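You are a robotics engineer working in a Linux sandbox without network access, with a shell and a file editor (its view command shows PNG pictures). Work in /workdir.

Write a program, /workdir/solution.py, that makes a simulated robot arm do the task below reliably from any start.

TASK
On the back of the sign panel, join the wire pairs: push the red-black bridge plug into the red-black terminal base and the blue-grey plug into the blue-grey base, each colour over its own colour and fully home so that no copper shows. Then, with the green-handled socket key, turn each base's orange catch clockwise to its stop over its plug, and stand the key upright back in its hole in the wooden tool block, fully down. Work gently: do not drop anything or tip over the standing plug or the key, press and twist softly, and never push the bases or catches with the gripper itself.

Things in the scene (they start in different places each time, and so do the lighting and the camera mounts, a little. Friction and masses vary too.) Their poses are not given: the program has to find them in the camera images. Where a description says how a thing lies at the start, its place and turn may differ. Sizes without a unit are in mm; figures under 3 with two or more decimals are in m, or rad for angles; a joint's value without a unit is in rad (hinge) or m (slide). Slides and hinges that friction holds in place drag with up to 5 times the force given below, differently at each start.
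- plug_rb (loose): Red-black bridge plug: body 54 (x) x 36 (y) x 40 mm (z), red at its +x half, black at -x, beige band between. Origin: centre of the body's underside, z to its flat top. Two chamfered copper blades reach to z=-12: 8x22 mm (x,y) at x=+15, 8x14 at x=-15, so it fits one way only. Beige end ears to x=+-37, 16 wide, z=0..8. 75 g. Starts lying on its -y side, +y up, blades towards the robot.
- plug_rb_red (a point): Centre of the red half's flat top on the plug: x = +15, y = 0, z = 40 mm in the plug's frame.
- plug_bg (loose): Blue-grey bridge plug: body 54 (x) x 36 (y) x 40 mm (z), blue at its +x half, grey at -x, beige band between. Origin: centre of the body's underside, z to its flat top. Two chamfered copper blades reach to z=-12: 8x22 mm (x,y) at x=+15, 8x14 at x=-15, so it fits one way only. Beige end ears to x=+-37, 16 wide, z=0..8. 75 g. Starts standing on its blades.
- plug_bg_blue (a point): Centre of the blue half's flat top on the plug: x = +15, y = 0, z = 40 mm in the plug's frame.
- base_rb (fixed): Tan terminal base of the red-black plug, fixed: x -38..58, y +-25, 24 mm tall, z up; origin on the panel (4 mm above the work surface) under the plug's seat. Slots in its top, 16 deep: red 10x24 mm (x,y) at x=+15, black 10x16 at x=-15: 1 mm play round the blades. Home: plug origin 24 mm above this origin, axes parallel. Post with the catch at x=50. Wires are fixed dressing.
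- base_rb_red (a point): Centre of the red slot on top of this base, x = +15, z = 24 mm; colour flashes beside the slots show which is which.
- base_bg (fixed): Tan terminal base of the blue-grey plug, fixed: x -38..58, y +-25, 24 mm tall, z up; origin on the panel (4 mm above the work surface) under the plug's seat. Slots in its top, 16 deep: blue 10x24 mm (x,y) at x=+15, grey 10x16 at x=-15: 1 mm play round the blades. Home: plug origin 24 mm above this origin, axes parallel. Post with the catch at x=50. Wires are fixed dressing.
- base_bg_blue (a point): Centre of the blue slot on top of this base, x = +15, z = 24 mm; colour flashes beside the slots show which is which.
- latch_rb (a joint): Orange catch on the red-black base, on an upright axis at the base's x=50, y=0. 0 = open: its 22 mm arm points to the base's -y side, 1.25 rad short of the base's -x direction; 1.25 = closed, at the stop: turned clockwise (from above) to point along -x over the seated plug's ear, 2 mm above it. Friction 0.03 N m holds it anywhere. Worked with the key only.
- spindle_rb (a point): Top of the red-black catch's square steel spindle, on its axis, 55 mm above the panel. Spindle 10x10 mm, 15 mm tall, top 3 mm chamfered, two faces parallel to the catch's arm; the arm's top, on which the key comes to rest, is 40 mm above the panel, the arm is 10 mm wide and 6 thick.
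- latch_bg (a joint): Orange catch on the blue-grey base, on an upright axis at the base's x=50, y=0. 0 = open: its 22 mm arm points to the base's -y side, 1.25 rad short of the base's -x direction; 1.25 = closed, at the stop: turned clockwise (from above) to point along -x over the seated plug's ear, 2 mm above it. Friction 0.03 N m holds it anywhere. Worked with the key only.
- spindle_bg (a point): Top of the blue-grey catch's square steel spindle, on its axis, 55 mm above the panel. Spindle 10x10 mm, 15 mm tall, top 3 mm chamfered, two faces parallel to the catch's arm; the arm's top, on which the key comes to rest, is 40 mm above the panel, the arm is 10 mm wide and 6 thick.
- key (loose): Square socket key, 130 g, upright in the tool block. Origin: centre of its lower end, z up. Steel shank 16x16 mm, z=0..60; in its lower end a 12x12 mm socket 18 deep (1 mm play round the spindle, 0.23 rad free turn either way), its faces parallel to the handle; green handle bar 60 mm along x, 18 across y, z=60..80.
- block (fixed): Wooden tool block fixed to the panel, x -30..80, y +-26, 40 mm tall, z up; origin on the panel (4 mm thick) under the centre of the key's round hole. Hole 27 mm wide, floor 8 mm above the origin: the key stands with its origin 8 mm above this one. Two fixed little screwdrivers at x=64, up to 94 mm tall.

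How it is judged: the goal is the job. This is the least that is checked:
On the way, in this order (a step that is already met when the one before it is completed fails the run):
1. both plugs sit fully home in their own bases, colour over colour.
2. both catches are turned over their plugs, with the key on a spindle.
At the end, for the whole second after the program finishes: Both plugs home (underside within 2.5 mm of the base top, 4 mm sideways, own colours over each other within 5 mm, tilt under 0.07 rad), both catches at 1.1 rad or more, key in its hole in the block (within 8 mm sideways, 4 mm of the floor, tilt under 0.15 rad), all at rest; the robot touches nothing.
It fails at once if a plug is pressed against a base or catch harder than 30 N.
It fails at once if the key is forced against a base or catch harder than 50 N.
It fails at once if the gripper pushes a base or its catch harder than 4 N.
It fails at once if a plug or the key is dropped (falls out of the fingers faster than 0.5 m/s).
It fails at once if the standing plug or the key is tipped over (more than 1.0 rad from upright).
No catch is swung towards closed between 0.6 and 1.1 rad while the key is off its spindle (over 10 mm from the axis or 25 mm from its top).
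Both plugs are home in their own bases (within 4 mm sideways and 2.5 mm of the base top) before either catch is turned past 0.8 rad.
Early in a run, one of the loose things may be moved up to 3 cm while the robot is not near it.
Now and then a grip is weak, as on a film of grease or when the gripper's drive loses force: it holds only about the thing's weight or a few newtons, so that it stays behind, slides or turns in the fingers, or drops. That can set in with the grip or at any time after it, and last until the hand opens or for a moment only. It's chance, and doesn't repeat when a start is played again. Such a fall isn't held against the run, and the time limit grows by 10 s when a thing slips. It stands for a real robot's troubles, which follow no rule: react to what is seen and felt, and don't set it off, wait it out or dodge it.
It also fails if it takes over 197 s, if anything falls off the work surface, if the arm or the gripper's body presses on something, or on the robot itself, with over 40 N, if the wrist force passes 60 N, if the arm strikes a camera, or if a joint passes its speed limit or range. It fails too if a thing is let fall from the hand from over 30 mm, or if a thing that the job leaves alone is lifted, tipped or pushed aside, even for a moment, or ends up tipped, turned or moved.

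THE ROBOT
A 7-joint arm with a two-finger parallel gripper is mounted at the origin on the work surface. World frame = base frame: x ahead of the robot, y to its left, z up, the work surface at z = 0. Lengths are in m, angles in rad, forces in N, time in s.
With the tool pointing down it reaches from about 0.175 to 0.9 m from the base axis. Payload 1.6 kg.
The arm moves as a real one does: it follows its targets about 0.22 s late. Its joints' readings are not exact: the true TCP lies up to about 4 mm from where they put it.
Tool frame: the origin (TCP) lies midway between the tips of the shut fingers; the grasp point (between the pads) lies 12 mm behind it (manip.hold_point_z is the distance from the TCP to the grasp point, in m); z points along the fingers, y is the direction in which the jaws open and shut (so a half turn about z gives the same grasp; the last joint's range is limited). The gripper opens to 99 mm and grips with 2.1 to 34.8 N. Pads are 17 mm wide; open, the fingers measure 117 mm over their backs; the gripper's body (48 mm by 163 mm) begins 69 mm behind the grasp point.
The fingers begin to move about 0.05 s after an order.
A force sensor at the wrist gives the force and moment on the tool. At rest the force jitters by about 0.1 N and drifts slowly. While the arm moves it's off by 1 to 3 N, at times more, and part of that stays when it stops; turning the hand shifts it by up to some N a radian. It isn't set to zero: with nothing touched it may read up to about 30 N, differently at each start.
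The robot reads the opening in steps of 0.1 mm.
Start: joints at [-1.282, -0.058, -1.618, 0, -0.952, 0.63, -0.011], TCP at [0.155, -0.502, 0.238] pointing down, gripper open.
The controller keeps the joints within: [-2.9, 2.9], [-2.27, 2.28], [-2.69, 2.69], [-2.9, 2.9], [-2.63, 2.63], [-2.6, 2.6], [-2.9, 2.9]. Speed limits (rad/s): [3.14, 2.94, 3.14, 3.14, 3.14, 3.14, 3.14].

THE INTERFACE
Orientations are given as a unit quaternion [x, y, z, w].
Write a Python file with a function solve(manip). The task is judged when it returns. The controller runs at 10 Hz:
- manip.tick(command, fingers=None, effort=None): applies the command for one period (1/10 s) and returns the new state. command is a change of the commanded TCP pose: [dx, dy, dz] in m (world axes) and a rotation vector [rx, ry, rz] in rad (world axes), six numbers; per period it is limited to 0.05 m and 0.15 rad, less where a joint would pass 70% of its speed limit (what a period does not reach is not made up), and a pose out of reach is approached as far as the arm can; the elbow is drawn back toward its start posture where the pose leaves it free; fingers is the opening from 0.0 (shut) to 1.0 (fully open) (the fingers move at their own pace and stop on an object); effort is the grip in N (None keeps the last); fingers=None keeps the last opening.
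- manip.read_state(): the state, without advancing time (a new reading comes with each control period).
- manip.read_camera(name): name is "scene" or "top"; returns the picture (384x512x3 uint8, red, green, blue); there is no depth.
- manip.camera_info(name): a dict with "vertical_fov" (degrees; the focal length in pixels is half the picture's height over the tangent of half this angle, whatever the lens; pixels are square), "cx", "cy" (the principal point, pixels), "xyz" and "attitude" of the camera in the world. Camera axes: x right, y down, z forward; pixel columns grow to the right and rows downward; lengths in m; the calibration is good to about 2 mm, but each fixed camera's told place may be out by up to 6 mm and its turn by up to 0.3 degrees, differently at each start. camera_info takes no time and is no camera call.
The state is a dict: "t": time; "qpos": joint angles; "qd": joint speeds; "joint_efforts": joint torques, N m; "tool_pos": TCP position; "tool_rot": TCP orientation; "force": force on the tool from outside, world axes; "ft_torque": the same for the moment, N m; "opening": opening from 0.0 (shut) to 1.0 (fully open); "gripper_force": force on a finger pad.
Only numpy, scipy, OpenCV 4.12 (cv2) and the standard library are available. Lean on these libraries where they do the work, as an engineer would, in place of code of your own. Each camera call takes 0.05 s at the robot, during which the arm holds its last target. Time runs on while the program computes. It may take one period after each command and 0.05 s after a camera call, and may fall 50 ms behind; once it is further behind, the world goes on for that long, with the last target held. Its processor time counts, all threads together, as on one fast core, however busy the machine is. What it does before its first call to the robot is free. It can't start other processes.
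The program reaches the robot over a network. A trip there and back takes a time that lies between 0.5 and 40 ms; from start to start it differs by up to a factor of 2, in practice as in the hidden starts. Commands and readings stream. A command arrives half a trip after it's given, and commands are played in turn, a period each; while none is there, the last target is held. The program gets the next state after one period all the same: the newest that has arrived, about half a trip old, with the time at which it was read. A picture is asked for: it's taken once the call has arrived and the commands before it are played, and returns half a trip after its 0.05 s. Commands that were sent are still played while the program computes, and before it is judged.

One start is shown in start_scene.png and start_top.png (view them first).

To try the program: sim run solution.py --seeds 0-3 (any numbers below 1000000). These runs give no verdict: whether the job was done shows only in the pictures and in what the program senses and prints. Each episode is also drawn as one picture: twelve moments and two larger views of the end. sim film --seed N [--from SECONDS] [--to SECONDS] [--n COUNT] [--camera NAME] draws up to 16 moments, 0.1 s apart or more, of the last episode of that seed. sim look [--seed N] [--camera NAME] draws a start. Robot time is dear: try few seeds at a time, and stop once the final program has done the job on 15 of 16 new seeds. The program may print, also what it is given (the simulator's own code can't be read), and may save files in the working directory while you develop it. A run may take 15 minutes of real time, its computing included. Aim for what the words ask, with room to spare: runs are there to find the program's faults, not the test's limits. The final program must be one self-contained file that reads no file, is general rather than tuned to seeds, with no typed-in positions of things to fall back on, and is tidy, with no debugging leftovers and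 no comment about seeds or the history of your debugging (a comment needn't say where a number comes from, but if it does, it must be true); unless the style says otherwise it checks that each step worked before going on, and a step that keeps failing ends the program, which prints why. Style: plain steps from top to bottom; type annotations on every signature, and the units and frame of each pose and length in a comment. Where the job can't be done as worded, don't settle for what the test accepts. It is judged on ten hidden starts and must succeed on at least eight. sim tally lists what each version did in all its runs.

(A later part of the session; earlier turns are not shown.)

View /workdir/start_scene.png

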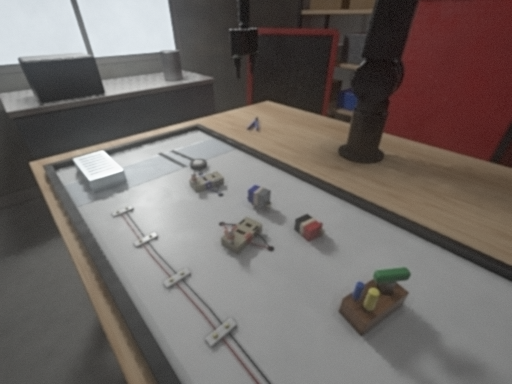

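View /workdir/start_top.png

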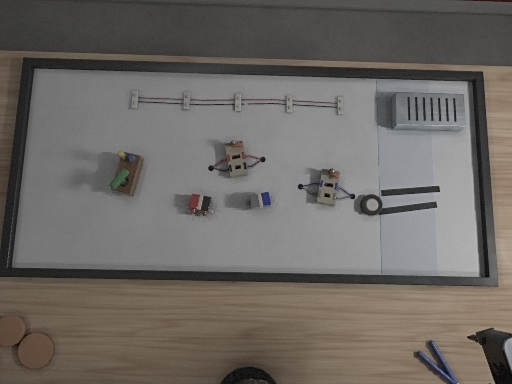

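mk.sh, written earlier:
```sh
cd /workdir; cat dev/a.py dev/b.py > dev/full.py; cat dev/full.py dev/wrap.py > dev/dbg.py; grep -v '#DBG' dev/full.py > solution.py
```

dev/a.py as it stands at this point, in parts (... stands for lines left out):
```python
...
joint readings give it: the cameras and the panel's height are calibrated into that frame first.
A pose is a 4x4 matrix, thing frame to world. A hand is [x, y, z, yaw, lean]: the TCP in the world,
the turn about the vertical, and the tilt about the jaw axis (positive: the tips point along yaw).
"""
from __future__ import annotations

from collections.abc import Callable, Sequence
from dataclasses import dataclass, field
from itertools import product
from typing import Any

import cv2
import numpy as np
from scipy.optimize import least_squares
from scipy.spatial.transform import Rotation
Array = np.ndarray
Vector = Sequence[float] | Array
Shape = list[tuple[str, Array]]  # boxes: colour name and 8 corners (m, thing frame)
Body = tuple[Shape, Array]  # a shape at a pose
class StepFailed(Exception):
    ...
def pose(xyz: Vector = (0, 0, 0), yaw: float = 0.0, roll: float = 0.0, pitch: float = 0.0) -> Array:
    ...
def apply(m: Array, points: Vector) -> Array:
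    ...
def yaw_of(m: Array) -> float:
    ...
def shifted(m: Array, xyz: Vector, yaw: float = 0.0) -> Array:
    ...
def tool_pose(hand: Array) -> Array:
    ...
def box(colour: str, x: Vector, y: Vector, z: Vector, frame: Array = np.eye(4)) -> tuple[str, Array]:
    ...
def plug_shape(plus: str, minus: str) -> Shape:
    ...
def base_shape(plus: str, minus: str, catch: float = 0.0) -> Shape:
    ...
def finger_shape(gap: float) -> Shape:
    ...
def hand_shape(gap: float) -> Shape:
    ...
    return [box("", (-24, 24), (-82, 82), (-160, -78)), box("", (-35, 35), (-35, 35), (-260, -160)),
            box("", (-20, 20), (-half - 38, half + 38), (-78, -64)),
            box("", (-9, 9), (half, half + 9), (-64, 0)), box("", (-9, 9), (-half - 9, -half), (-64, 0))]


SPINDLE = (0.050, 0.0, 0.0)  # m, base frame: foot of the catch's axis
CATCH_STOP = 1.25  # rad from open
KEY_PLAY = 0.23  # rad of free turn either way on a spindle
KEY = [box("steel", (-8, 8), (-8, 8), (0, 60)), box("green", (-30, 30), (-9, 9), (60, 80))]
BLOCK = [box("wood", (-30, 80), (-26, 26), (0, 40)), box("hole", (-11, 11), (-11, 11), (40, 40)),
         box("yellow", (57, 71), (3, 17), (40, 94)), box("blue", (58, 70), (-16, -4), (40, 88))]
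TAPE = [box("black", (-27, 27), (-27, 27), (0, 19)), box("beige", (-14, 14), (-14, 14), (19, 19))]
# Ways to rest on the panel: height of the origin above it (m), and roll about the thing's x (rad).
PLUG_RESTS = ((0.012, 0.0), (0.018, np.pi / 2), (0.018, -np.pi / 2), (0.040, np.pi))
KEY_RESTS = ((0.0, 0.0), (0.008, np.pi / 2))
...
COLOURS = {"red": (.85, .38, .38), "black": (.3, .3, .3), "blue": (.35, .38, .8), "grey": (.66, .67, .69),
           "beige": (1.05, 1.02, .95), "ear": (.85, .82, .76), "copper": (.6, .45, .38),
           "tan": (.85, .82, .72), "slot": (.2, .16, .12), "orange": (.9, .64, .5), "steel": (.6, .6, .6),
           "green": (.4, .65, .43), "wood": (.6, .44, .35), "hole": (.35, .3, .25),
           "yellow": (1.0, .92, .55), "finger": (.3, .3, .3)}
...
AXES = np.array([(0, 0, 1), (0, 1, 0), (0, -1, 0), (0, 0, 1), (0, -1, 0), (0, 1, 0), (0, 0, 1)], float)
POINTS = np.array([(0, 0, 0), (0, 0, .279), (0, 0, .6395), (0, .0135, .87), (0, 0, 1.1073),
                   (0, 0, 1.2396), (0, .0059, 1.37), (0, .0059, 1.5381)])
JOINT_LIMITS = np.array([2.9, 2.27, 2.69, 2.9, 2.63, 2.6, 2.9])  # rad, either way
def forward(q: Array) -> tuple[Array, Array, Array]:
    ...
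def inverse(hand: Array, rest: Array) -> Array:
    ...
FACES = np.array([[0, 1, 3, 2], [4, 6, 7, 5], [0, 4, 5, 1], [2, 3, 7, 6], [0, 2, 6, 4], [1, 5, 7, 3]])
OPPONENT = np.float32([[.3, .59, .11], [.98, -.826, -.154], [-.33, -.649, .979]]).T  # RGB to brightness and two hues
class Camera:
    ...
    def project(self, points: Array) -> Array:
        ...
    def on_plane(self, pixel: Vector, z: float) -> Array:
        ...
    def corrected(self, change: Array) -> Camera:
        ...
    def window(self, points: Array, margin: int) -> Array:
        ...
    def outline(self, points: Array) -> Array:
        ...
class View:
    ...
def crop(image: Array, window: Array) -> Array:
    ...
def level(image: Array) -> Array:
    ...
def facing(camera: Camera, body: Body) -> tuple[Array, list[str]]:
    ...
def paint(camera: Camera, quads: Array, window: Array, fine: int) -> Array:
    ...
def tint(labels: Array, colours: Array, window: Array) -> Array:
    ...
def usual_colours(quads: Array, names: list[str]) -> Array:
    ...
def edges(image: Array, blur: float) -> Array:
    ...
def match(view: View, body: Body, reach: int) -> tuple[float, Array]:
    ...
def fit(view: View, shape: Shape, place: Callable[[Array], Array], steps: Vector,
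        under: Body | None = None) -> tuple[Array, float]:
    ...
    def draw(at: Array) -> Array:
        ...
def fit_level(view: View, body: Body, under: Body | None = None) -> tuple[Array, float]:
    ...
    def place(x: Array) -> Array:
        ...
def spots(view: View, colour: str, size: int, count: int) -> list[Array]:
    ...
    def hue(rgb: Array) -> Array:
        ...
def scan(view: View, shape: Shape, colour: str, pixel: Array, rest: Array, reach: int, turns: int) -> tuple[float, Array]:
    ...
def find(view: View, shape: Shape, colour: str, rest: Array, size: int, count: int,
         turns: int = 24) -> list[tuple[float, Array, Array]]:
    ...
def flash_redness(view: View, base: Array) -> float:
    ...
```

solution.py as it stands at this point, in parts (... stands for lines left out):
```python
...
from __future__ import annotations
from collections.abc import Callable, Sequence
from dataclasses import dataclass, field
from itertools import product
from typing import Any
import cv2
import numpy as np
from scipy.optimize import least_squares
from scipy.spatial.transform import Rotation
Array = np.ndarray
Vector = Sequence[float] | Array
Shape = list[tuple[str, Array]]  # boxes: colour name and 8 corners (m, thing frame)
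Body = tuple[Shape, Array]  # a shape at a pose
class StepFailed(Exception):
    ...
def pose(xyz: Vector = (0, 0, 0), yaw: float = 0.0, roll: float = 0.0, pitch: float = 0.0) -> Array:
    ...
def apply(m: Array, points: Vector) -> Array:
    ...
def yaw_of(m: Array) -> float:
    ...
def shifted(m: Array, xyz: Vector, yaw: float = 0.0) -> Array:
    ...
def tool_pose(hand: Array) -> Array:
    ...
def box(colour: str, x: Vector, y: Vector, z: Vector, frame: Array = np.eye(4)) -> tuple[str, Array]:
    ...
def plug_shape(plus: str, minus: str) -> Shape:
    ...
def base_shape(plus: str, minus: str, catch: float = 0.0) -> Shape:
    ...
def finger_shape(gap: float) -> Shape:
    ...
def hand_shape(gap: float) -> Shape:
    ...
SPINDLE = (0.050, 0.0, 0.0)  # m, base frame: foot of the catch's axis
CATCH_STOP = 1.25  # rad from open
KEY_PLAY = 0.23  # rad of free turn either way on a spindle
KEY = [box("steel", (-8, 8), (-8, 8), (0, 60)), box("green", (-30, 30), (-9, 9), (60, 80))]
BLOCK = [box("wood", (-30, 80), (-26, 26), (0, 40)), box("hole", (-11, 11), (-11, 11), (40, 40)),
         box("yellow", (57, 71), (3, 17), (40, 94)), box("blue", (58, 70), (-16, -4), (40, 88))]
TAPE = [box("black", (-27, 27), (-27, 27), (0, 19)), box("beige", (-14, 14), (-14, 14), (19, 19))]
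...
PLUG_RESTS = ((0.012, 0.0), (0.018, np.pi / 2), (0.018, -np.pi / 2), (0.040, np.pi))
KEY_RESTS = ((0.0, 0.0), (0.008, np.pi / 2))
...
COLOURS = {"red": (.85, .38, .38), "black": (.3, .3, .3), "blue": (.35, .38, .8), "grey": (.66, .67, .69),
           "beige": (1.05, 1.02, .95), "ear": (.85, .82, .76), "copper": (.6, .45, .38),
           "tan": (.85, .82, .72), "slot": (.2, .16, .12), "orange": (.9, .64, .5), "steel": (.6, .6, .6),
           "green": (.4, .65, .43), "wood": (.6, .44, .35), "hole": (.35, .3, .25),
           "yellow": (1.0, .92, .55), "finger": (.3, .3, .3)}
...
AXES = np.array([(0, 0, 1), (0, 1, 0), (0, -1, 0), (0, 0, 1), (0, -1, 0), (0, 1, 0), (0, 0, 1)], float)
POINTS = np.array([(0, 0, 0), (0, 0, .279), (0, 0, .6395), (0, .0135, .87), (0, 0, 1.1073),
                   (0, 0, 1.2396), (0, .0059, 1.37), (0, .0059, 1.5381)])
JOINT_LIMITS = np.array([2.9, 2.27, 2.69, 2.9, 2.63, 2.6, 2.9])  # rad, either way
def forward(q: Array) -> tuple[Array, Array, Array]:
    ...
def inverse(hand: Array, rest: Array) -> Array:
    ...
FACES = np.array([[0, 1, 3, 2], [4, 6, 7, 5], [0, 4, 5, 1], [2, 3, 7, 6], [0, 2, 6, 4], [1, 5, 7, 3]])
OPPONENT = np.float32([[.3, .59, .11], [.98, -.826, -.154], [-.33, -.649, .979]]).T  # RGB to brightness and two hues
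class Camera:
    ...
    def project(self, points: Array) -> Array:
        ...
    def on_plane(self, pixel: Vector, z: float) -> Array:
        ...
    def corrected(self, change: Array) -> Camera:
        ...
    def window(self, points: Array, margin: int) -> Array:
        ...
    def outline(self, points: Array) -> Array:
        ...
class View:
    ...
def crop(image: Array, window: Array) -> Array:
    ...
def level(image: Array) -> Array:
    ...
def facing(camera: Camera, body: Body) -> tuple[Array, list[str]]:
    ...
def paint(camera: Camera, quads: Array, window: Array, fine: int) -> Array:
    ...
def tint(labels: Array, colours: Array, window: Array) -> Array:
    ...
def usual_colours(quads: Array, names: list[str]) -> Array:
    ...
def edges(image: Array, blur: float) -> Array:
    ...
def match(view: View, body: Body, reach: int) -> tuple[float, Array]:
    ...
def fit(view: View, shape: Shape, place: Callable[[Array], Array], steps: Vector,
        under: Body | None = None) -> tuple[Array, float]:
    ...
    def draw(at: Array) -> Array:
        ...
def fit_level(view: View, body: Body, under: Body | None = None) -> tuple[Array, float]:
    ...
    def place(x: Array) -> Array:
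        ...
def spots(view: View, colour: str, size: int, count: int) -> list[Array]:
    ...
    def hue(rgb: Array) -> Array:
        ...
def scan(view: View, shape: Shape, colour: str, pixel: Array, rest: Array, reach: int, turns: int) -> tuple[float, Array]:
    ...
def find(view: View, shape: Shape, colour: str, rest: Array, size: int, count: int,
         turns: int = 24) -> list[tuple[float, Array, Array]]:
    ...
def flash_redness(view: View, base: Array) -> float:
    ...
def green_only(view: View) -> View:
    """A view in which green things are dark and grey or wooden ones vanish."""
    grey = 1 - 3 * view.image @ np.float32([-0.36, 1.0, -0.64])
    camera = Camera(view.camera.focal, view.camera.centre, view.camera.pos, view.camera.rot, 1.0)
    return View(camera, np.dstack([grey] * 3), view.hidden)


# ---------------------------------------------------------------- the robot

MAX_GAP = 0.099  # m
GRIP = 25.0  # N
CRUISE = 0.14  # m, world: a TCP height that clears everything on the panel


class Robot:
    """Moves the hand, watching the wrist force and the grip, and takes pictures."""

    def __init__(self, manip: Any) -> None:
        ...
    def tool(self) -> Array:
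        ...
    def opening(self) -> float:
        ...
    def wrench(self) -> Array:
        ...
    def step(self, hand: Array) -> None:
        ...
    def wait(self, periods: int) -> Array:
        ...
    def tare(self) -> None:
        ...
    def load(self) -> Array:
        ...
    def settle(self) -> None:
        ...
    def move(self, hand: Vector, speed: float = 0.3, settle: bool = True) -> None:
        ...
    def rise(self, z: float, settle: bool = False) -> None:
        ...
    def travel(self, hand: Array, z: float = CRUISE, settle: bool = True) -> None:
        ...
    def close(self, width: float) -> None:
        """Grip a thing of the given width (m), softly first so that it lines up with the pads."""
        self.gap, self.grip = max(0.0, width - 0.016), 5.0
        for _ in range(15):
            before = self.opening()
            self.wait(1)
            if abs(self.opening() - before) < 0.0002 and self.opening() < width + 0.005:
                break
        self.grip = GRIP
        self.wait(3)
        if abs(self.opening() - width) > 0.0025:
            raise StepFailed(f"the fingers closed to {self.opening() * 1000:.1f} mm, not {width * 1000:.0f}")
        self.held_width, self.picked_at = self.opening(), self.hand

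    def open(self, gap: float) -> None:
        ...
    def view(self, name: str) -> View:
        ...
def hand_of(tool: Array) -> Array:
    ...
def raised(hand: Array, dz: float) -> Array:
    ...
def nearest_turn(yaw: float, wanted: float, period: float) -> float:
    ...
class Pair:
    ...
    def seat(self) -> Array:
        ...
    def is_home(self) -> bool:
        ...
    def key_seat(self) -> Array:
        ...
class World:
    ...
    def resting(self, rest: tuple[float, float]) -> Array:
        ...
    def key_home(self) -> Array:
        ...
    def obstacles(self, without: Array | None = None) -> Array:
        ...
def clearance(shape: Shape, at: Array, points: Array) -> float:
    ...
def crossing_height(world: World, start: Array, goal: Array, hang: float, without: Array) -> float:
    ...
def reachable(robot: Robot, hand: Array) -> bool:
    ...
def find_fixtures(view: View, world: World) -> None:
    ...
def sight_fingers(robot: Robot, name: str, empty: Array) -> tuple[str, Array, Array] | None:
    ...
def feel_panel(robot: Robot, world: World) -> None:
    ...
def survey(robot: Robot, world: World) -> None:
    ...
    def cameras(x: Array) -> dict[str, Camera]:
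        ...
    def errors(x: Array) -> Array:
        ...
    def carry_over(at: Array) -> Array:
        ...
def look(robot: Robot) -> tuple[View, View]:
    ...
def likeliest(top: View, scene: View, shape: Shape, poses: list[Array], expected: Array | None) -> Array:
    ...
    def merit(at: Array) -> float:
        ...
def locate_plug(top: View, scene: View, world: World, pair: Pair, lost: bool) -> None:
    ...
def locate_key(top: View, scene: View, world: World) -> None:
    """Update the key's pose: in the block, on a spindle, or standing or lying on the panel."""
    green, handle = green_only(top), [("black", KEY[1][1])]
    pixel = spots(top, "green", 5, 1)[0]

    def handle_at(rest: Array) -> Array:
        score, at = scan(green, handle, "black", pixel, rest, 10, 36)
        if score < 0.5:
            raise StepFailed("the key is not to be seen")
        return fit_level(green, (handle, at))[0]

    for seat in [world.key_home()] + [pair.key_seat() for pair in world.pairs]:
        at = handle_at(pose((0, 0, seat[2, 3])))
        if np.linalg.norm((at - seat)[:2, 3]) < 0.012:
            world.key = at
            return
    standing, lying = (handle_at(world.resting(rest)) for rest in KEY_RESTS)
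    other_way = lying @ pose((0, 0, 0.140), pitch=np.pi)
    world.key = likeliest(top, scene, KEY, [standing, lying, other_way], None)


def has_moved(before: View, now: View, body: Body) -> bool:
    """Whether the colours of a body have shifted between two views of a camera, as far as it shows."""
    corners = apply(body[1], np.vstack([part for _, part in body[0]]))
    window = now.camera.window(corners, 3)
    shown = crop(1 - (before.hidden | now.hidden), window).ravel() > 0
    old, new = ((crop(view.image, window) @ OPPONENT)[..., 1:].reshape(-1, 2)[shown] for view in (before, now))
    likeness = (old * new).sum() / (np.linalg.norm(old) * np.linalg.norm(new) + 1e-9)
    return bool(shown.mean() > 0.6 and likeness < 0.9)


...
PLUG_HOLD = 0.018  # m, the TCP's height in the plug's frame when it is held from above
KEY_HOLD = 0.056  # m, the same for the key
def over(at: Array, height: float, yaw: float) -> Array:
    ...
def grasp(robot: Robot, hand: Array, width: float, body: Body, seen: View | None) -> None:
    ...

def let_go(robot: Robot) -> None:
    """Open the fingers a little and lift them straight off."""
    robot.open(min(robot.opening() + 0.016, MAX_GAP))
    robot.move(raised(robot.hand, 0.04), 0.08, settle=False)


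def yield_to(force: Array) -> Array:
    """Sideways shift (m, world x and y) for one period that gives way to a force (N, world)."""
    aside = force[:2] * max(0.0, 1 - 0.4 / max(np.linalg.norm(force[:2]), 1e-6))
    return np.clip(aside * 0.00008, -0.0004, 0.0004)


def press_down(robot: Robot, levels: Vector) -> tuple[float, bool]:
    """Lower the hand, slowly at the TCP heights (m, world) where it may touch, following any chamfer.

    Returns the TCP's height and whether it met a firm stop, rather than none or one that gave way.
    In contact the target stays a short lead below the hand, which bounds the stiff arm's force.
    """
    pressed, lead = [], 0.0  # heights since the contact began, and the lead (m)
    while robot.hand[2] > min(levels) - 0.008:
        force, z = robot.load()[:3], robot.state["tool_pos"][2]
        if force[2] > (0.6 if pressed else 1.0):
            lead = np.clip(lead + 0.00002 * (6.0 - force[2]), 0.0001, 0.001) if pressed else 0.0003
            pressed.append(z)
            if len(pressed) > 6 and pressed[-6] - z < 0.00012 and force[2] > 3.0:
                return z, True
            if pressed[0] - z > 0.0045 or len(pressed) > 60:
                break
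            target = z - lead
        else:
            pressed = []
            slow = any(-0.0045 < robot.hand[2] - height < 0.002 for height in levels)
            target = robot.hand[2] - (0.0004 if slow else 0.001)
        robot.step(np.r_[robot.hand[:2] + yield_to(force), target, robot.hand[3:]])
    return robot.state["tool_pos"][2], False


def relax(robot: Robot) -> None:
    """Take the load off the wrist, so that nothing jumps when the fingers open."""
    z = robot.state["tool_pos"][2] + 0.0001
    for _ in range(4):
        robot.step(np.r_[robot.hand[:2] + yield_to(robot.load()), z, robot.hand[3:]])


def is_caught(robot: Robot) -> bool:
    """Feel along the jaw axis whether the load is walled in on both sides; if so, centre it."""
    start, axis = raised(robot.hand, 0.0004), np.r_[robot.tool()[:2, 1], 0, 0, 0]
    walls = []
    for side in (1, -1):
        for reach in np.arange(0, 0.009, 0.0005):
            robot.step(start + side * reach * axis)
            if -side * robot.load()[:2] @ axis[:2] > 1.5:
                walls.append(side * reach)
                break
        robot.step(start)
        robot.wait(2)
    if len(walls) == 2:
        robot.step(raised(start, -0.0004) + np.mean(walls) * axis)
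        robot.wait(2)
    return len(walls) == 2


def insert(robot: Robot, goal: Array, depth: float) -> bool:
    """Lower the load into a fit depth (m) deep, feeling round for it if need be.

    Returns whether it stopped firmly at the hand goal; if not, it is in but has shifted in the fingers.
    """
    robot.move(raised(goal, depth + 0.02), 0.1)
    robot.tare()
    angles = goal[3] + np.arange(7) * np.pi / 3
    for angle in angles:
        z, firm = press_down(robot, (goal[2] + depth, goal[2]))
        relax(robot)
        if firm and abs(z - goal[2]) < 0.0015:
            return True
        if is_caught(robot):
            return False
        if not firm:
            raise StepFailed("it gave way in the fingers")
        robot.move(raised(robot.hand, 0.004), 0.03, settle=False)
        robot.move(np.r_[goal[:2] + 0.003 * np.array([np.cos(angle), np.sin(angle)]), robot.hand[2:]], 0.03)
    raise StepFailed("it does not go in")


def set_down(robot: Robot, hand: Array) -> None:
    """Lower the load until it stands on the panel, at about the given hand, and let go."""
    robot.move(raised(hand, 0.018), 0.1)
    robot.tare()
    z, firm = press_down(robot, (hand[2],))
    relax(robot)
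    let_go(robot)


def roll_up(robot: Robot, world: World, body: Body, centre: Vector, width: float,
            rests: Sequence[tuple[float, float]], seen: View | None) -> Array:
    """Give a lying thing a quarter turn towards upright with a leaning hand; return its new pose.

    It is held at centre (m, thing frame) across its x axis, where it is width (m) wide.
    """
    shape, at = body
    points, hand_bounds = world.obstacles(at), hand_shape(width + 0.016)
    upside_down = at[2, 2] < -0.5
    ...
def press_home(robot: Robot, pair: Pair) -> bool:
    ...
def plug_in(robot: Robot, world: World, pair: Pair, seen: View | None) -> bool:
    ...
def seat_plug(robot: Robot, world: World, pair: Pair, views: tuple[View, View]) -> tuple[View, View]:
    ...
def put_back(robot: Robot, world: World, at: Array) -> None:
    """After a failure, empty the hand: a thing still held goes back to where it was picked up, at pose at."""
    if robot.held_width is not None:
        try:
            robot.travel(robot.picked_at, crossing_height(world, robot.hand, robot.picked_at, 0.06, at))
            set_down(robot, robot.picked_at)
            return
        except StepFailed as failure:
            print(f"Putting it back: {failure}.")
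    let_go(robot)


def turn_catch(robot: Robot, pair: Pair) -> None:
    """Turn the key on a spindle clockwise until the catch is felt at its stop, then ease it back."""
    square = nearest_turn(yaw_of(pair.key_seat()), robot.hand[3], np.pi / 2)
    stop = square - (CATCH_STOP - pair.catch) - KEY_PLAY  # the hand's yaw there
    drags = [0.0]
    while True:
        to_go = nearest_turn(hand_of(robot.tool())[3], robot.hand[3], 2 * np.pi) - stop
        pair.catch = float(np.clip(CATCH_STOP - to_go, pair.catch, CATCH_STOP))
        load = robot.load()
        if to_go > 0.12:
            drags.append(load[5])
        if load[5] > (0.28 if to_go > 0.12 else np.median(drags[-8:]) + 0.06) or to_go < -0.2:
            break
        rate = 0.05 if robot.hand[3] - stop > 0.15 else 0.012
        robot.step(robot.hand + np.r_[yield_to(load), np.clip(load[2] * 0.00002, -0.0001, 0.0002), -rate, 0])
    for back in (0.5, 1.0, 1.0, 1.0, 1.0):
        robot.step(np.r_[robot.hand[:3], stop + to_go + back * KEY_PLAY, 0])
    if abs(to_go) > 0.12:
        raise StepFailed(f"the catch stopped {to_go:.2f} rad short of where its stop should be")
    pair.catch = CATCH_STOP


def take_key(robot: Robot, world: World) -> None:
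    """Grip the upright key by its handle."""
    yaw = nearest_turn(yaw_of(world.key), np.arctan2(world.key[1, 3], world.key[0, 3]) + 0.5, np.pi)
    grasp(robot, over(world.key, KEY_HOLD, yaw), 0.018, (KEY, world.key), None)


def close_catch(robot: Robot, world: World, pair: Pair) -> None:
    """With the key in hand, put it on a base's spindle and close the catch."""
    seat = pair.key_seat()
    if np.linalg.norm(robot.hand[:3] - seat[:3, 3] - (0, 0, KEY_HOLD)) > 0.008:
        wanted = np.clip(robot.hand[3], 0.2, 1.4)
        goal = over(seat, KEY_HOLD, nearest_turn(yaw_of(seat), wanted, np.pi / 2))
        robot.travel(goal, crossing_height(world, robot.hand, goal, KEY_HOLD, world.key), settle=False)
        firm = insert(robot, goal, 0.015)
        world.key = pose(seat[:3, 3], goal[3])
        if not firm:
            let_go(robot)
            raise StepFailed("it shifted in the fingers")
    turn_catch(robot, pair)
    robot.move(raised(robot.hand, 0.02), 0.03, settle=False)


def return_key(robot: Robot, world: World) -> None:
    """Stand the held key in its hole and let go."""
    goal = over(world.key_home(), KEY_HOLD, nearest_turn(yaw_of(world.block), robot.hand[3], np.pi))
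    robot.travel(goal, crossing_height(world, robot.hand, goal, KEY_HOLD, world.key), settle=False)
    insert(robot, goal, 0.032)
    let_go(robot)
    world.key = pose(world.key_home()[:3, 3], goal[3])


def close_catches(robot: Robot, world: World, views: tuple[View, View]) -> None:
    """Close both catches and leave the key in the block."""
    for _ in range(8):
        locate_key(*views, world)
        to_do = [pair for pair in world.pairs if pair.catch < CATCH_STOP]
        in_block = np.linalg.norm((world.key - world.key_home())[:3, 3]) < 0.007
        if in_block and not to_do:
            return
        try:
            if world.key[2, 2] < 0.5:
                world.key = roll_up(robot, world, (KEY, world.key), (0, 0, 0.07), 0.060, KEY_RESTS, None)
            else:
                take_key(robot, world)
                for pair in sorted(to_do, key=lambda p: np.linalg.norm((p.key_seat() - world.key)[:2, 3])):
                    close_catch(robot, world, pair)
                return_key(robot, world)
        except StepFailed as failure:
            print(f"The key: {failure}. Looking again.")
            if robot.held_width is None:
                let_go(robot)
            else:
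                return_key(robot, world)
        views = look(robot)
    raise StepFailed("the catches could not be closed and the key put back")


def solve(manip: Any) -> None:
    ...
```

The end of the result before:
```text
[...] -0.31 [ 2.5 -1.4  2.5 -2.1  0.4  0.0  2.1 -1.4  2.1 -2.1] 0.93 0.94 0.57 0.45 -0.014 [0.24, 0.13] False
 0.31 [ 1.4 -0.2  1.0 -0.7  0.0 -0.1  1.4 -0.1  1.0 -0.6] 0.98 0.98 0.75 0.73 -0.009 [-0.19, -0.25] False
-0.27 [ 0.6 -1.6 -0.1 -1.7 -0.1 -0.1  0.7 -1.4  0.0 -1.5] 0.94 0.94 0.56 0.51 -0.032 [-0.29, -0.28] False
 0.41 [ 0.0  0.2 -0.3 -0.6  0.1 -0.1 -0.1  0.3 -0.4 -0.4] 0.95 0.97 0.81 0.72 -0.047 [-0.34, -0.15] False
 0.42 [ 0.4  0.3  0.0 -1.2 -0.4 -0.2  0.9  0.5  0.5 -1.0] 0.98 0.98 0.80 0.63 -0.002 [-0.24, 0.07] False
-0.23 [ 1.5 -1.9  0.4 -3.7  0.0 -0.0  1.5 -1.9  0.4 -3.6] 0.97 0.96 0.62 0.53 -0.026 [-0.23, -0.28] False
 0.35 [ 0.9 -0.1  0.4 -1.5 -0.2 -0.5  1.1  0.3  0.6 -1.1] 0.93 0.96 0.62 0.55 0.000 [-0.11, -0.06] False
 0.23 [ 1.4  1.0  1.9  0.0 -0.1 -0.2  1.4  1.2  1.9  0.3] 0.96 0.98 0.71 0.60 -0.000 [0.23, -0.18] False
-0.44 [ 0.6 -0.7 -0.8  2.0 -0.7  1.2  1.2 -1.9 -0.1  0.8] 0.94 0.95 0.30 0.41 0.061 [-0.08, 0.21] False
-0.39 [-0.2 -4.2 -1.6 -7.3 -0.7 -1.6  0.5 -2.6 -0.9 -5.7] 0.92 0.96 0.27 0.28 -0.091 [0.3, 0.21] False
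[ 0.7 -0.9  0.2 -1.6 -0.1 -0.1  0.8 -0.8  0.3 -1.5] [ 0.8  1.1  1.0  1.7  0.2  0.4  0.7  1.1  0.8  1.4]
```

```bash
cd /workdir; python3 - <<'E'
import pickle,numpy as np
np.set_printoptions(precision=3,suppress=True,linewidth=170)
for f in('12208','12425'):
  log=pickle.load(open(f'data/p3_{f}.pkl','rb'))[0];z=None
  for l in log[::2]:
    if 13.2<l['t']<16.4:
        w=np.r_[l['force'],l['ft_torque']];z=w if z is None else z
        print(round(l['t'],1),((l['tool_pos']-l['H'][:3])*1e3).round(2),round(l['H'][3],2),l['qpos'],w-z)
E
```

```text
13.5 [-0.16 -0.12  0.07] 0.03 [ 0.155  0.225 -1.561  0.    -0.793  0.563  0.153] [0. 0. 0. 0. 0. 0.]
13.7 [-0.11 -0.13  0.06] 0.1 [ 0.155  0.226 -1.56   0.    -0.794  0.562  0.128] [-0.115 -0.115  0.401  0.004 -0.005  0.01 ]
13.9 [-0.08 -0.12  0.04] 0.22 [ 0.155  0.226 -1.56   0.    -0.794  0.562  0.061] [-0.613 -0.646  0.391 -0.005  0.021  0.014]
14.1 [-0.07 -0.12  0.04] 0.37 [ 0.155  0.226 -1.56   0.    -0.795  0.561 -0.05 ] [-0.157 -0.204  0.166  0.011  0.035  0.026]
14.3 [-0.07 -0.12  0.04] 0.56 [ 0.155  0.226 -1.559  0.    -0.795  0.561 -0.197] [ 0.093 -0.344  0.951 -0.002  0.075  0.051]
14.5 [-0.08 -0.12  0.04] 0.75 [ 0.155  0.226 -1.559  0.    -0.796  0.56  -0.372] [ 0.546 -0.082  0.635 -0.007  0.113  0.062]
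14.7 [-0.08 -0.12  0.04] 0.94 [ 0.155  0.226 -1.559  0.    -0.797  0.56  -0.561] [-0.295 -1.279  0.587 -0.031  0.152  0.092]
14.9 [-0.07 -0.12  0.04] 1.12 [ 0.155  0.226 -1.559  0.    -0.797  0.559 -0.753] [-0.087 -1.355 -0.121 -0.052  0.188  0.109]
15.1 [-0.08 -0.13  0.04] 1.28 [ 0.155  0.227 -1.559  0.    -0.797  0.559 -0.934] [-1.428 -0.491  0.084 -0.087  0.223  0.111]
15.3 [-0.07 -0.12  0.04] 1.4 [ 0.155  0.227 -1.559  0.    -0.798  0.559 -1.093] [-0.452 -0.788 -0.8   -0.117  0.236  0.119]
15.5 [-0.08 -0.12  0.04] 1.47 [ 0.155  0.227 -1.558  0.    -0.798  0.558 -1.217] [-0.099 -1.534  0.041 -0.142  0.255  0.118]
15.7 [-0.08 -0.12  0.04] 1.5 [ 0.155  0.227 -1.558  0.    -0.799  0.558 -1.299] [ 1.2   -0.924  0.543 -0.153  0.255  0.12 ]
15.9 [-0.03 -0.12  0.04] 1.5 [ 0.155  0.227 -1.558  0.    -0.799  0.558 -1.335] [ 0.47  -1.079  0.139 -0.162  0.257  0.126]
16.1 [-0.01 -0.11  0.03] 1.5 [ 0.155  0.227 -1.558  0.    -0.799  0.557 -1.343] [ 0.291 -1.156  0.189 -0.168  0.258  0.119]
16.3 [ 0.   -0.11  0.03] 1.5 [ 0.155  0.227 -1.558  0.    -0.799  0.557 -1.345] [ 0.247 -1.18   0.293 -0.167  0.265  0.118]
13.5 [-0.16 -0.13  0.07] 0.03 [ 0.155  0.225 -1.561  0.    -0.793  0.563  0.153] [0. 0. 0. 0. 0. 0.]
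13.7 [-0.11 -0.13  0.06] 0.1 [ 0.155  0.226 -1.56   0.    -0.794  0.562  0.128] [-0.002 -0.14  -0.143  0.003 -0.005  0.009]
13.9 [-0.08 -0.13  0.04] 0.22 [ 0.155  0.226 -1.56   0.    -0.794  0.562  0.061] [-0.16   0.259  0.284  0.009 -0.008  0.011]
14.1 [-0.07 -0.13  0.04] 0.37 [ 0.155  0.226 -1.56   0.    -0.795  0.561 -0.05 ] [ 0.255  0.093  0.127  0.019 -0.005  0.015]
14.3 [-0.08 -0.13  0.04] 0.56 [ 0.155  0.226 -1.559  0.    -0.796  0.561 -0.197] [-0.775  0.498  0.802  0.036 -0.01   0.021]
14.5 [-0.07 -0.13  0.04] 0.75 [ 0.155  0.226 -1.559  0.    -0.796  0.56  -0.372] [-0.801  0.948  0.211  0.053 -0.004  0.023]
14.7 [-0.08 -0.13  0.04] 0.94 [ 0.155  0.226 -1.559  0.    -0.797  0.56  -0.561] [-0.707  0.187  0.395  0.07   0.007  0.02 ]
14.9 [-0.07 -0.13  0.04] 1.12 [ 0.155  0.226 -1.559  0.    -0.797  0.559 -0.753] [-0.412 -0.463 -0.067  0.094  0.014  0.004]
15.1 [-0.07 -0.13  0.04] 1.28 [ 0.155  0.227 -1.559  0.    -0.797  0.559 -0.934] [-0.658 -0.141  0.006  0.098  0.027 -0.012]
15.3 [-0.07 -0.13  0.04] 1.4 [ 0.155  0.227 -1.559  0.    -0.798  0.559 -1.093] [-0.304  0.079 -0.668  0.116  0.034 -0.037]
15.5 [-0.07 -0.13  0.04] 1.47 [ 0.155  0.227 -1.558  0.    -0.798  0.558 -1.217] [-1.097  0.771  0.438  0.118  0.049 -0.061]
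15.7 [-0.07 -0.13  0.04] 1.5 [ 0.155  0.227 -1.558  0.    -0.799  0.558 -1.299] [-0.684  0.28  -0.29   0.119  0.048 -0.077]
15.9 [-0.03 -0.12  0.04] 1.5 [ 0.155  0.227 -1.558  0.    -0.799  0.558 -1.335] [-0.645  0.396  0.059  0.128  0.061 -0.085]
16.1 [-0.01 -0.11  0.04] 1.5 [ 0.155  0.227 -1.558  0.    -0.799  0.557 -1.343] [-0.955  0.183  0.156  0.119  0.058 -0.084]
16.3 [ 0.   -0.11  0.04] 1.5 [ 0.155  0.227 -1.558  0.    -0.799  0.557 -1.345] [-0.66   0.231  0.331  0.121  0.063 -0.089]
```

```bash
cd /workdir; cat > dev/ed.py <<'E'
class Ed:
    def __init__(s,f): s.f=f; s.s=open(f).read()
    def rep(s,a,b):
        assert a in s.s,a
        s.s=s.s.replace(a,b)
    def cut(s,a,b,new):
        i=s.s.index(a);j=s.s.index(b,i) if b else len(s.s);s.s=s.s[:i]+new+s.s[j:]
    def save(s): open(s.f,'w').write(s.s)
E
python3 - <<'E'
import sys;sys.path.insert(0,'dev')
from ed import Ed
e=Ed('dev/a.py')
e.rep("KEY_PLAY = 0.23  # rad of free turn either way on a spindle","KEY_PLAY = 0.32  # rad that the loaded key leads the catch by, the contacts' give included")
e.rep("BLOCK = [","HANDLE = [box(\"black\", (-30, 30), (-9.5, 9.5), (71, 71))]  # the rounded handle's outline from above\nBLOCK = [")
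e.save()
e=Ed('dev/b.py')
e.rep("view.camera.rot, 1.0)","view.camera.rot, 1.9)")
e.rep("GRIP = 25.0","GRIP = 33.0");e.rep("width - 0.016), 5.0","width - 0.02), 5.0")
e.rep('green, handle = green_only(top), [("black", KEY[1][1])]',"green = green_only(top)")
e.rep('scan(green, handle,','scan(green, HANDLE,');e.rep("(handle, at)","(HANDLE, at)")
e.rep('''            world.key = at
            return
''','''            world.key = shifted(at, (seat - at)[:3, 3] / 2)  # its play there is as small as the fit's error
            return
''')
e.rep("likeness < 0.9","likeness < 0.8")
e.cut("def yield_to","def press_down",'''def yield_to(force: Array, slack: float = 0.4) -> Array:
    """Sideways shift (m, world x and y) for one period that gives way to a force over slack (N, world)."""
    aside = force[:2] * max(0.0, 1 - slack / max(np.linalg.norm(force[:2]), 1e-6))
    return np.clip(aside * 0.00008, -0.0004, 0.0004)


''')
e.rep("(0.6 if pressed else 1.0)","(0.8 if pressed else 1.2)");e.rep("pressed[0] - z > 0.0045","pressed[0] - z > 0.0055")
e.cut("def relax","def is_caught",'''def relax(robot: Robot) -> None:
    """Take the load off the wrist, so that nothing jumps when the fingers open."""
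    for _ in range(10):
        force = robot.load()
        z = robot.state["tool_pos"][2] + np.clip(0.00012 * force[2], 0, 0.0006)
        robot.step(np.r_[robot.hand[:2] + yield_to(force), z, robot.hand[3:]])
        if force[2] < 1.5:
            break


def lift_out(robot: Robot, depth: float) -> None:
    """Draw the load slowly out of a fit depth (m) deep, giving way to its walls."""
    for period in range(int(depth / 0.002) + 4):
        robot.step(robot.hand + np.r_[yield_to(robot.load(), 0.6), min(0.0005 * (period + 1), 0.002), 0, 0])


''')
e.cut("def insert","def set_down",'''def insert(robot: Robot, goal: Array, depth: float) -> bool:
    """Lower the load into a fit depth (m) deep, feeling round for it if need be.

    Returns whether it stopped firmly at the hand goal; if not, it is in but has shifted in the fingers.
    """
    robot.move(raised(goal, depth + 0.02), 0.1)
    robot.tare()
    mouth = goal[2] + depth
    # Offsets in mm along the pads, where the load's place is least sure, and along the jaw axis.
    for offset in ((0, 0), (3.5, 0), (-3.5, 0), (7, 0), (-7, 0), (0, 2.5), (0, -2.5)):
        if any(offset):
            robot.move(np.r_[robot.hand[:2], mouth + 0.0025, robot.hand[3:]], 0.03, settle=False)
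            aside = tool_pose(goal)[:2, :2] @ offset / 1000
            robot.move(np.r_[goal[:2] + aside, robot.hand[2:]], 0.03, settle=False)
            robot.wait(2)
        z, firm = press_down(robot, (mouth, goal[2]))
        print('insert', firm, ((robot.state['tool_pos'] - goal[:3]) * 1000).round(2), robot.load().round(2), robot.state['t'])  #DBG
        relax(robot)
        if firm and abs(z - goal[2]) < 0.0015:
            return True
        if firm and abs(z - mouth) < 0.001:
            continue
        if is_caught(robot):
            if z > goal[2]:
                z, firm = press_down(robot, (z, goal[2]))
                print('again', firm, ((robot.state['tool_pos'] - goal[:3]) * 1000).round(2), robot.load().round(2), robot.state['t'])  #DBG
                relax(robot)
            return firm and abs(z - goal[2]) < 0.0015
        if not firm:
            raise StepFailed("it gave way in the fingers")
        mouth = max(mouth, z)
    raise StepFailed("it does not go in")


''')
e.cut("def turn_catch","def close_catches",'''def turn_catch(robot: Robot, pair: Pair) -> None:
    """Turn the key on a spindle clockwise until the catch is felt at its stop, then ease it back."""
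    robot.step(raised(robot.hand, 0.001))  # off the catch's arm
    robot.wait(3)
    robot.tare()
    square = nearest_turn(yaw_of(pair.key_seat()), robot.hand[3], np.pi / 2)
    stop = square - (CATCH_STOP - pair.catch) - KEY_PLAY  # the hand's yaw there
    torques = []
    while True:
        to_go = nearest_turn(hand_of(robot.tool())[3], robot.hand[3], 2 * np.pi) - stop
        pair.catch = float(np.clip(CATCH_STOP - to_go, pair.catch, CATCH_STOP - 0.15))
        torques.append(robot.load()[5])
        # The sensor's zero wanders as the hand turns, so only a quick rise counts.
        rise = torques[-1] - min(torques[-6:])
        print('turn', round(robot.hand[3] - stop, 3), round(to_go, 3), robot.load().round(3), round(robot.opening() * 1000, 1))  #DBG
        if rise > (0.045 if to_go < 0.12 else 0.22) or to_go < -0.2:
            break
        rate = np.clip(0.25 * (robot.hand[3] - stop - 0.05), 0.012, 0.045)
        robot.step(robot.hand + np.r_[yield_to(robot.load(), 2.5), 0, -rate, 0])
    for back in (0.1, 0.2, 0.25, 0.25, 0.25, 0.25):
        robot.step(np.r_[robot.hand[:3], stop + to_go + back, 0])
    if to_go < -0.2:
        pair.catch = 0.0
        raise StepFailed("the catch's stop was not felt")
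    if to_go > 0.12:
        raise StepFailed(f"the catch jammed {to_go:.2f} rad short of its stop")
    pair.catch = CATCH_STOP


def take_key(robot: Robot, world: World) -> None:
    """Grip the upright key by its handle, turned so that the wrist has room to go clockwise."""
    yaw = nearest_turn(yaw_of(world.key), np.arctan2(world.key[1, 3], world.key[0, 3]) + 0.7, np.pi)
    grasp(robot, over(world.key, KEY_HOLD, yaw), 0.018, (KEY, world.key), None)


def carry_key(robot: Robot, world: World, goal: Array) -> None:
    """Draw the held key out of where it is and bring it over the hand goal."""
    robot.tare()
    lift_out(robot, max(world.panel + 0.040 - world.key[2, 3], 0.015))
    robot.travel(goal, crossing_height(world, robot.hand, goal, KEY_HOLD, world.key), settle=False)


def close_catch(robot: Robot, world: World, pair: Pair) -> None:
    """With the key in hand, put it on a base's spindle and close the catch."""
    seat = pair.key_seat()
    if np.linalg.norm((world.key - seat)[:3, 3]) > 0.008:
        goal = over(seat, KEY_HOLD, nearest_turn(yaw_of(seat), np.clip(robot.hand[3], 0.2, 1.4), np.pi / 2))
        carry_key(robot, world, goal)
        firm = insert(robot, goal, 0.015)
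        world.key = seat
        if not firm or np.linalg.norm(robot.hand[:2] - goal[:2]) > 0.0025:
            robot.open(0.034)  # the spindle keeps it upright for a fresh, centred grip
            robot.move(goal, 0.03)
            robot.close(0.018)
    turn_catch(robot, pair)


def return_key(robot: Robot, world: World, yaw: float) -> None:
    """Stand the held key in its hole, its handle along yaw (rad, world), and let go."""
    goal = over(world.key_home(), KEY_HOLD, nearest_turn(yaw, np.clip(robot.hand[3], -1, 1), np.pi))
    carry_key(robot, world, goal)
    insert(robot, goal, 0.032)
    let_go(robot)
    world.key = pose(world.key_home()[:3, 3], goal[3])


''')
e.rep("def return_key(robot: Robot, world: World, yaw: float)","def return_key(robot: Robot, world: World)")
e.rep("hole, its handle along yaw (rad, world), and let go","hole and let go");e.rep("nearest_turn(yaw, np.clip","nearest_turn(yaw_of(world.block), np.clip")
e.rep('''            if robot.held_width is None:
                let_go(robot)
            else:
                return_key(robot, world)
''','''            if robot.held_width is not None:
                with suppress(StepFailed):
                    return_key(robot, world)
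            if robot.held_width is not None:
                raise StepFailed("the key does not go back into its hole") from failure
            let_go(robot)
''')
e.save()
e=Ed('dev/a.py');e.rep("from dataclasses","from contextlib import suppress\nfrom dataclasses");e.save()
E
sh dev/mk.sh; cat > dev/go.sh <<'E'
cd /workdir; sim run dev/dbg.py --seeds $1 > dev/out_$1.txt; grep -vE "^ *(rest|turn|finger|tie|plans|-?[0-9]\.[0-9] +-?[0-9])" dev/out_$1.txt
E
sh dev/go.sh 1-4
```

```text
seed 1: ran (128.44 s, 7.52 s of it while the program computed)
  peaks (forces smoothed over 0.04 s; joint_speed as a share of its limit): {'wrist_N': 7.53, 'joint_speed': 0.54}
  printed:
    TAG 124256
    calib 0.0068415715309153875 [ 1.2  0.2 -0.1  0.4 -0.9  0.3 -0.5  1.4  0.2  0.5 -0.6  0.6  1.1 -1.2
    blue-grey [0.    0.    1.    0.019] [0.459 0.184] from seat [-0.1627  0.078  -0.012 ] 1.391
    red-black [0.    1.    0.    0.025] [ 0.4444 -0.2468] from seat [-0.2597 -0.1118 -0.006 ] 1.01
    still 1.0 0.969
    insert True [-0.07 -0.35  0.22] [-1.75  0.52  7.08 -0.03  0.4   0.03] 30.2417
    blue-grey [0.    0.    1.    0.031] [0.6166 0.095 ] from seat [0.0006 0.0001 0.    ] 0.016
    red-black [0.    1.    0.    0.025] [ 0.4443 -0.2468] from seat [-0.2598 -0.1118 -0.006 ] 1.011
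    red-black [0.    1.    0.    0.025] [ 0.4443 -0.2468] from seat [-0.2598 -0.1118 -0.006 ] 1.011
    roll 0.0087 [ 0.462 -0.251  0.022 -0.239 -0.785] [ 0.465 -0.25   0.037  0.284  0.785] 33.8417
    still 1.0 0.967
    set down True 0.0026 [ 1.39 -0.01  4.16  0.22 -0.73 -0.06] 48.1167
    red-black [0.    0.    1.    0.019] [ 0.4617 -0.2493] from seat [-0.2441 -0.1197 -0.012 ] 1.528
    still 1.0 0.97
    insert True [ 0.23 -0.08  0.24] [-1.51  0.43  6.91 -0.04  0.32 -0.01] 66.3083
    red-black [0.    0.    1.    0.031] [ 0.6546 -0.0581] from seat [-0.0007  0.0009  0.    ] -0.005
    key [-0.0009 -0.0015 -0.    ] 2.974
    insert True [ 0.19 -0.1   0.01] [-1.57 -0.09  7.22  0.03  0.35 -0.01] 87.2667
    insert True [ 0.2  -0.07  0.02] [-1.25 -0.48  7.29 -0.14  0.3   0.  ] 103.1667
    insert True [ 0.33 -0.26  0.03] [-0.81  0.81  6.83  0.27  0.21  0.  ] 123.6667
    key [-0.0002 -0.0001 -0.    ] 0.252
    Done: both plugs are home, both catches are closed and the key is in its block.
seed 2: ran (197.26 s, 16.96 s of it while the program computed)
  peaks (forces smoothed over 0.04 s; joint_speed as a share of its limit): {'wrist_N': 9.6, 'joint_speed': 0.5}
  printed:
    TAG 124944
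    calib 0.006797045858166232 [ 0.3 -0.2  0.2 -0.3  0.2  1.3 -0.   0.9  0.3 -0.  -0.2 -0.2 -0.1 -1.3
    blue-grey [0.    0.    1.    0.019] [0.4524 0.1407] from seat [-0.2644  0.2575 -0.012 ] 2.171
    red-black [0.    1.    0.    0.025] [ 0.477  -0.0307] from seat [-0.0737 -0.2219 -0.006 ] 1.96
    still 1.0 0.995
    insert True [-0.26 -0.06  0.06] [-1.04  1.16  5.91  0.08  0.29  0.01] 32.85
    blue-grey [0.    0.    1.    0.031] [ 0.6342 -0.1809] from seat [ 0.0003 -0.0003 -0.    ] -0.018
    red-black [0.    1.    0.    0.025] [ 0.4772 -0.0306] from seat [-0.0736 -0.2217 -0.006 ] 1.955
    red-black [0.    1.    0.    0.025] [ 0.4772 -0.0306] from seat [-0.0736 -0.2217 -0.006 ] 1.955
    roll 0.0132 [ 0.495 -0.029  0.022  0.112 -0.785] [ 0.497 -0.027  0.037  0.636  0.785] 36.35
    still 1.0 0.998
    set down True 0.0012 [ 1.34  0.47  3.95  0.3  -0.71 -0.07] 51.1917
    red-black [0.    0.    1.    0.019] [ 0.493  -0.0271] from seat [-0.0593 -0.2142 -0.012 ] 2.473
    still 1.0 0.998
    insert True [ 0.01 -0.17 -0.06] [-0.88 -0.75  6.65 -0.3   0.29 -0.03] 70.3333
    red-black [0.    0.    1.    0.031] [0.607  0.1602] from seat [ 0.0002 -0.0032 -0.    ] -0.06
    still 1.0 0.998
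    insert True [-0.33 -1.26 -0.01] [-0.3   0.35  7.04 -0.01  0.09 -0.03] 87.9083
    red-black [0.    0.    1.    0.031] [0.6062 0.1598] from seat [-0.0004 -0.0037 -0.    ] 0.01
    still 1.0 0.998
    insert True [-0.13 -1.28  0.07] [-2.22  0.63  7.61 -0.01  0.4  -0.03] 105.525
    red-black [0.    0.    1.    0.031] [0.6056 0.1589] from seat [-0.0007 -0.0047 -0.    ] -0.055
    still 1.0 0.999
    insert True [-0.29 -1.59  0.27] [-1.39  0.53  5.72 -0.01  0.25 -0.04] 122.9917
    red-black [0.    0.    1.    0.031] [0.6059 0.1597] from seat [-0.0007 -0.0039 -0.    ] -0.004
    still 1.0 0.999
    insert True [-0.22 -0.74  0.06] [-1.8   0.21  7.58 -0.07  0.39 -0.02] 139.8917
    red-black [0.    0.    1.    0.031] [0.6059 0.1602] from seat [-0.0008 -0.0034 -0.    ] -0.015
    still 1.0 0.998
    insert True [-0.44 -0.74  0.08] [-1.27  0.81  5.81 -0.02  0.19  0.  ] 156.9667
    red-black [0.    0.    1.    0.031] [0.6058 0.1606] from seat [-0.001  -0.0031 -0.    ] 0.0
    still 1.0 0.998
    insert True [-0.13 -0.76 -0.  ] [-1.88  0.8   7.6  -0.04  0.38 -0.03] 174.15
    red-black [0.    0.    1.    0.031] [0.6059 0.1603] from seat [-0.0009 -0.0033 -0.    ] 0.0
    still 1.0 0.998
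    insert True [-0.19 -0.82  0.03] [-2.14  0.62  7.82 -0.03  0.37 -0.03] 192.2667
    Giving up: the red-black plug could not be brought home.
seed 3: ran (197.08 s, 20.18 s of it while the program computed)
  peaks (forces smoothed over 0.04 s; joint_speed as a share of its limit): {'wrist_N': 9.14, 'joint_speed': 0.52}
  printed:
    TAG 124813
    calib 0.0068308006862023395 [ 0.7  0.7 -0.1 -0.6 -0.8  0.9 -0.3  1.5  0.3  0.6  0.2 -0.6  0.2 -1.2
    blue-grey [0.    0.    1.    0.019] [ 0.4361 -0.0267] from seat [-0.0549 -0.2494 -0.012 ] 2.201
    red-black [0.    1.    0.    0.025] [0.4606 0.0334] from seat [-0.1651  0.1311 -0.006 ] 1.526
    still 1.0 0.997
    insert True [-0.01 -0.16  1.6 ] [-1.06 -1.01  5.27 -0.12  0.19  0.  ] 31.7083
    caught [np.float64(0.003), np.float64(-0.003)]
    again True [-0.23 -0.71  1.59] [-1.25 -1.65  6.59 -0.21  0.21  0.01] 35.3083
    press home 0.0001
    blue-grey [0.    0.    1.    0.031] [0.5469 0.1998] from seat [-0.0002 -0.0033  0.    ] -0.021
    red-black [0.    1.    0.    0.025] [0.4608 0.0336] from seat [-0.1649  0.1313 -0.006 ] 1.522
    still 1.0 0.996
    insert True [-0.28 -1.21 -0.01] [-2.23  1.31  7.93  0.06  0.4  -0.04] 59.15
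    blue-grey [0.    0.    1.    0.031] [0.5459 0.1991] from seat [-0.001  -0.0042  0.    ] -0.008
    red-black [0.    1.    0.    0.025] [0.461  0.0335] from seat [-0.1647  0.1312 -0.006 ] 1.522
    still 1.0 0.997
    insert True [-0.32 -1.07  0.08] [-1.89  0.14  7.6  -0.09  0.35 -0.03] 76.95
    blue-grey [0.    0.    1.    0.031] [0.5461 0.1998] from seat [-0.001  -0.0034  0.    ] -0.003
    red-black [0.    1.    0.    0.025] [0.4609 0.0336] from seat [-0.1648  0.1313 -0.006 ] 1.517
    still 1.0 0.996
    insert True [-0.06 -0.53  1.9 ] [-0.49  0.17  4.87 -0.05  0.14 -0.01] 93.5583
    caught [np.float64(0.0025), np.float64(-0.0035)]
    again True [-0.88 -1.33  1.88] [-0.89 -0.7   5.17 -0.23  0.17 -0.  ] 97.2583
    press home 0.0001
    blue-grey [0.    0.    1.    0.031] [0.5458 0.1994] from seat [-0.0012 -0.0039  0.    ] -0.025
    red-black [0.    1.    0.    0.025] [0.461  0.0336] from seat [-0.1647  0.1313 -0.006 ] 1.517
    still 1.0 0.997
    insert True [-0.61 -1.46  0.08] [-1.67  1.24  5.88  0.15  0.25 -0.02] 121.375
    blue-grey [0.    0.    1.    0.031] [0.5461 0.1999] from seat [-0.001  -0.0034  0.    ] -0.003
    red-black [0.    1.    0.    0.025] [0.4607 0.0335] from seat [-0.165   0.1312 -0.006 ] 1.523
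    still 1.0 0.997
    insert True [-0.28 -0.65  0.03] [-2.2   0.81  7.88  0.02  0.37 -0.03] 138.4667
    blue-grey [0.    0.    1.    0.031] [0.5457 0.1994] from seat [-0.0013 -0.0039  0.    ] -0.032
    red-black [0.    1.    0.    0.025] [0.4609 0.0335] from seat [-0.1648  0.1312 -0.006 ] 1.522
    still 1.0 0.997
    insert True [-0.5  -1.49  0.05] [-1.49  1.16  5.94  0.11  0.25 -0.02] 156.5833
    blue-grey [0.    0.    1.    0.031] [0.5462 0.1998] from seat [-0.0009 -0.0034  0.    ] -0.003
    red-black [0.    1.    0.    0.025] [0.4609 0.0335] from seat [-0.1648  0.1312 -0.006 ] 1.521
    still 1.0 0.996
    insert True [-0.18 -0.79  0.02] [-0.99 -0.16  5.76 -0.12  0.21 -0.03] 174.1
    blue-grey [0.    0.    1.    0.031] [0.5461 0.199 ] from seat [-0.0008 -0.0042  0.    ] -0.001
    red-black [0.    1.    0.    0.025] [0.4609 0.0336] from seat [-0.1648  0.1313 -0.006 ] 1.516
    still 1.0 0.997
    insert True [-0.04 -0.87  0.1 ] [-2.07  0.51  7.74 -0.    0.39 -0.03] 192.2417
    Giving up: the blue-grey plug could not be brought home.
seed 4: ran (141.19 s, 7.95 s of it while the program computed)
  peaks (forces smoothed over 0.04 s; joint_speed as a share of its limit): {'wrist_N': 9.65, 'joint_speed': 0.5}
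  printed:
    TAG 124363
    calib 0.006836582473423629 [ 0.6  0.  -0.  -0.6 -0.2  0.8  0.2  0.3 -0.3  0.3  0.1 -0.5 -0.1 -0.2
    blue-grey [0.    0.    1.    0.019] [0.5603 0.2358] from seat [-0.1285  0.3465 -0.012 ] 0.689
    red-black [0.    1.    0.    0.025] [ 0.4466 -0.1224] from seat [-0.1179 -0.2101 -0.006 ] 1.799
    still 1.0 0.998
    insert True [ 0.09 -0.22  0.12] [-1.06  0.75  6.    0.07  0.25 -0.  ] 29.625
    blue-grey [0.    0.    1.    0.031] [ 0.612  -0.1302] from seat [-0.0003 -0.0002  0.    ] 0.002
    red-black [0.    1.    0.    0.025] [ 0.4466 -0.1224] from seat [-0.1179 -0.2101 -0.006 ] 1.799
    red-black [0.    1.    0.    0.025] [ 0.4466 -0.1224] from seat [-0.1179 -0.2101 -0.006 ] 1.799
    roll 0.0099 [ 0.465 -0.123  0.022 -0.043 -0.611] [ 0.467 -0.122  0.037  0.48   0.96 ] 33.125
    still 1.0 0.993
    set down True 0.001 [ 1.26  0.33  3.04  0.24 -0.6  -0.01] 48.2167
    red-black [0.    0.    1.    0.019] [ 0.4645 -0.1215] from seat [-0.1009 -0.2044 -0.012 ] 2.308
    still 1.0 0.996
    insert True [-0.93 -0.03  2.67] [-0.3  -0.55  4.16 -0.12 -0.06 -0.  ] 67.4167
    caught [np.float64(0.002), np.float64(-0.003)]
    again True [-1.62 -0.69  2.67] [-1.61 -0.19  6.36 -0.01  0.22  0.  ] 70.9167
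    press home 0.0001
    red-black [0.    0.    1.    0.031] [0.6158 0.048 ] from seat [-0.0006 -0.0006  0.    ] 0.01
    key [ 0.0012 -0.002  -0.    ] 0.023
    insert True [-0.21 -1.06  0.04] [-1.03  0.04  7.18  0.03  0.32 -0.  ] 98.2583
    insert True [-0.61 -0.66  0.04] [-1.46  0.49  7.27  0.15  0.37 -0.  ] 117.2583
    insert True [ 0.24 -0.18  0.03] [-0.94  1.29  7.78  0.27  0.27 -0.01] 136.2583
    key [ 0.0005 -0.0015 -0.    ] 0.205
    Done: both plugs are home, both catches are closed and the key is in its block.
seed 1 drawn, picture: /workdir/pics/film_36_1.png
seed 2 drawn, picture: /workdir/pics/film_36_2.png
seed 3 drawn, picture: /workdir/pics/film_36_3.png
seed 4 drawn, picture: /workdir/pics/film_36_4.png
4 run
```

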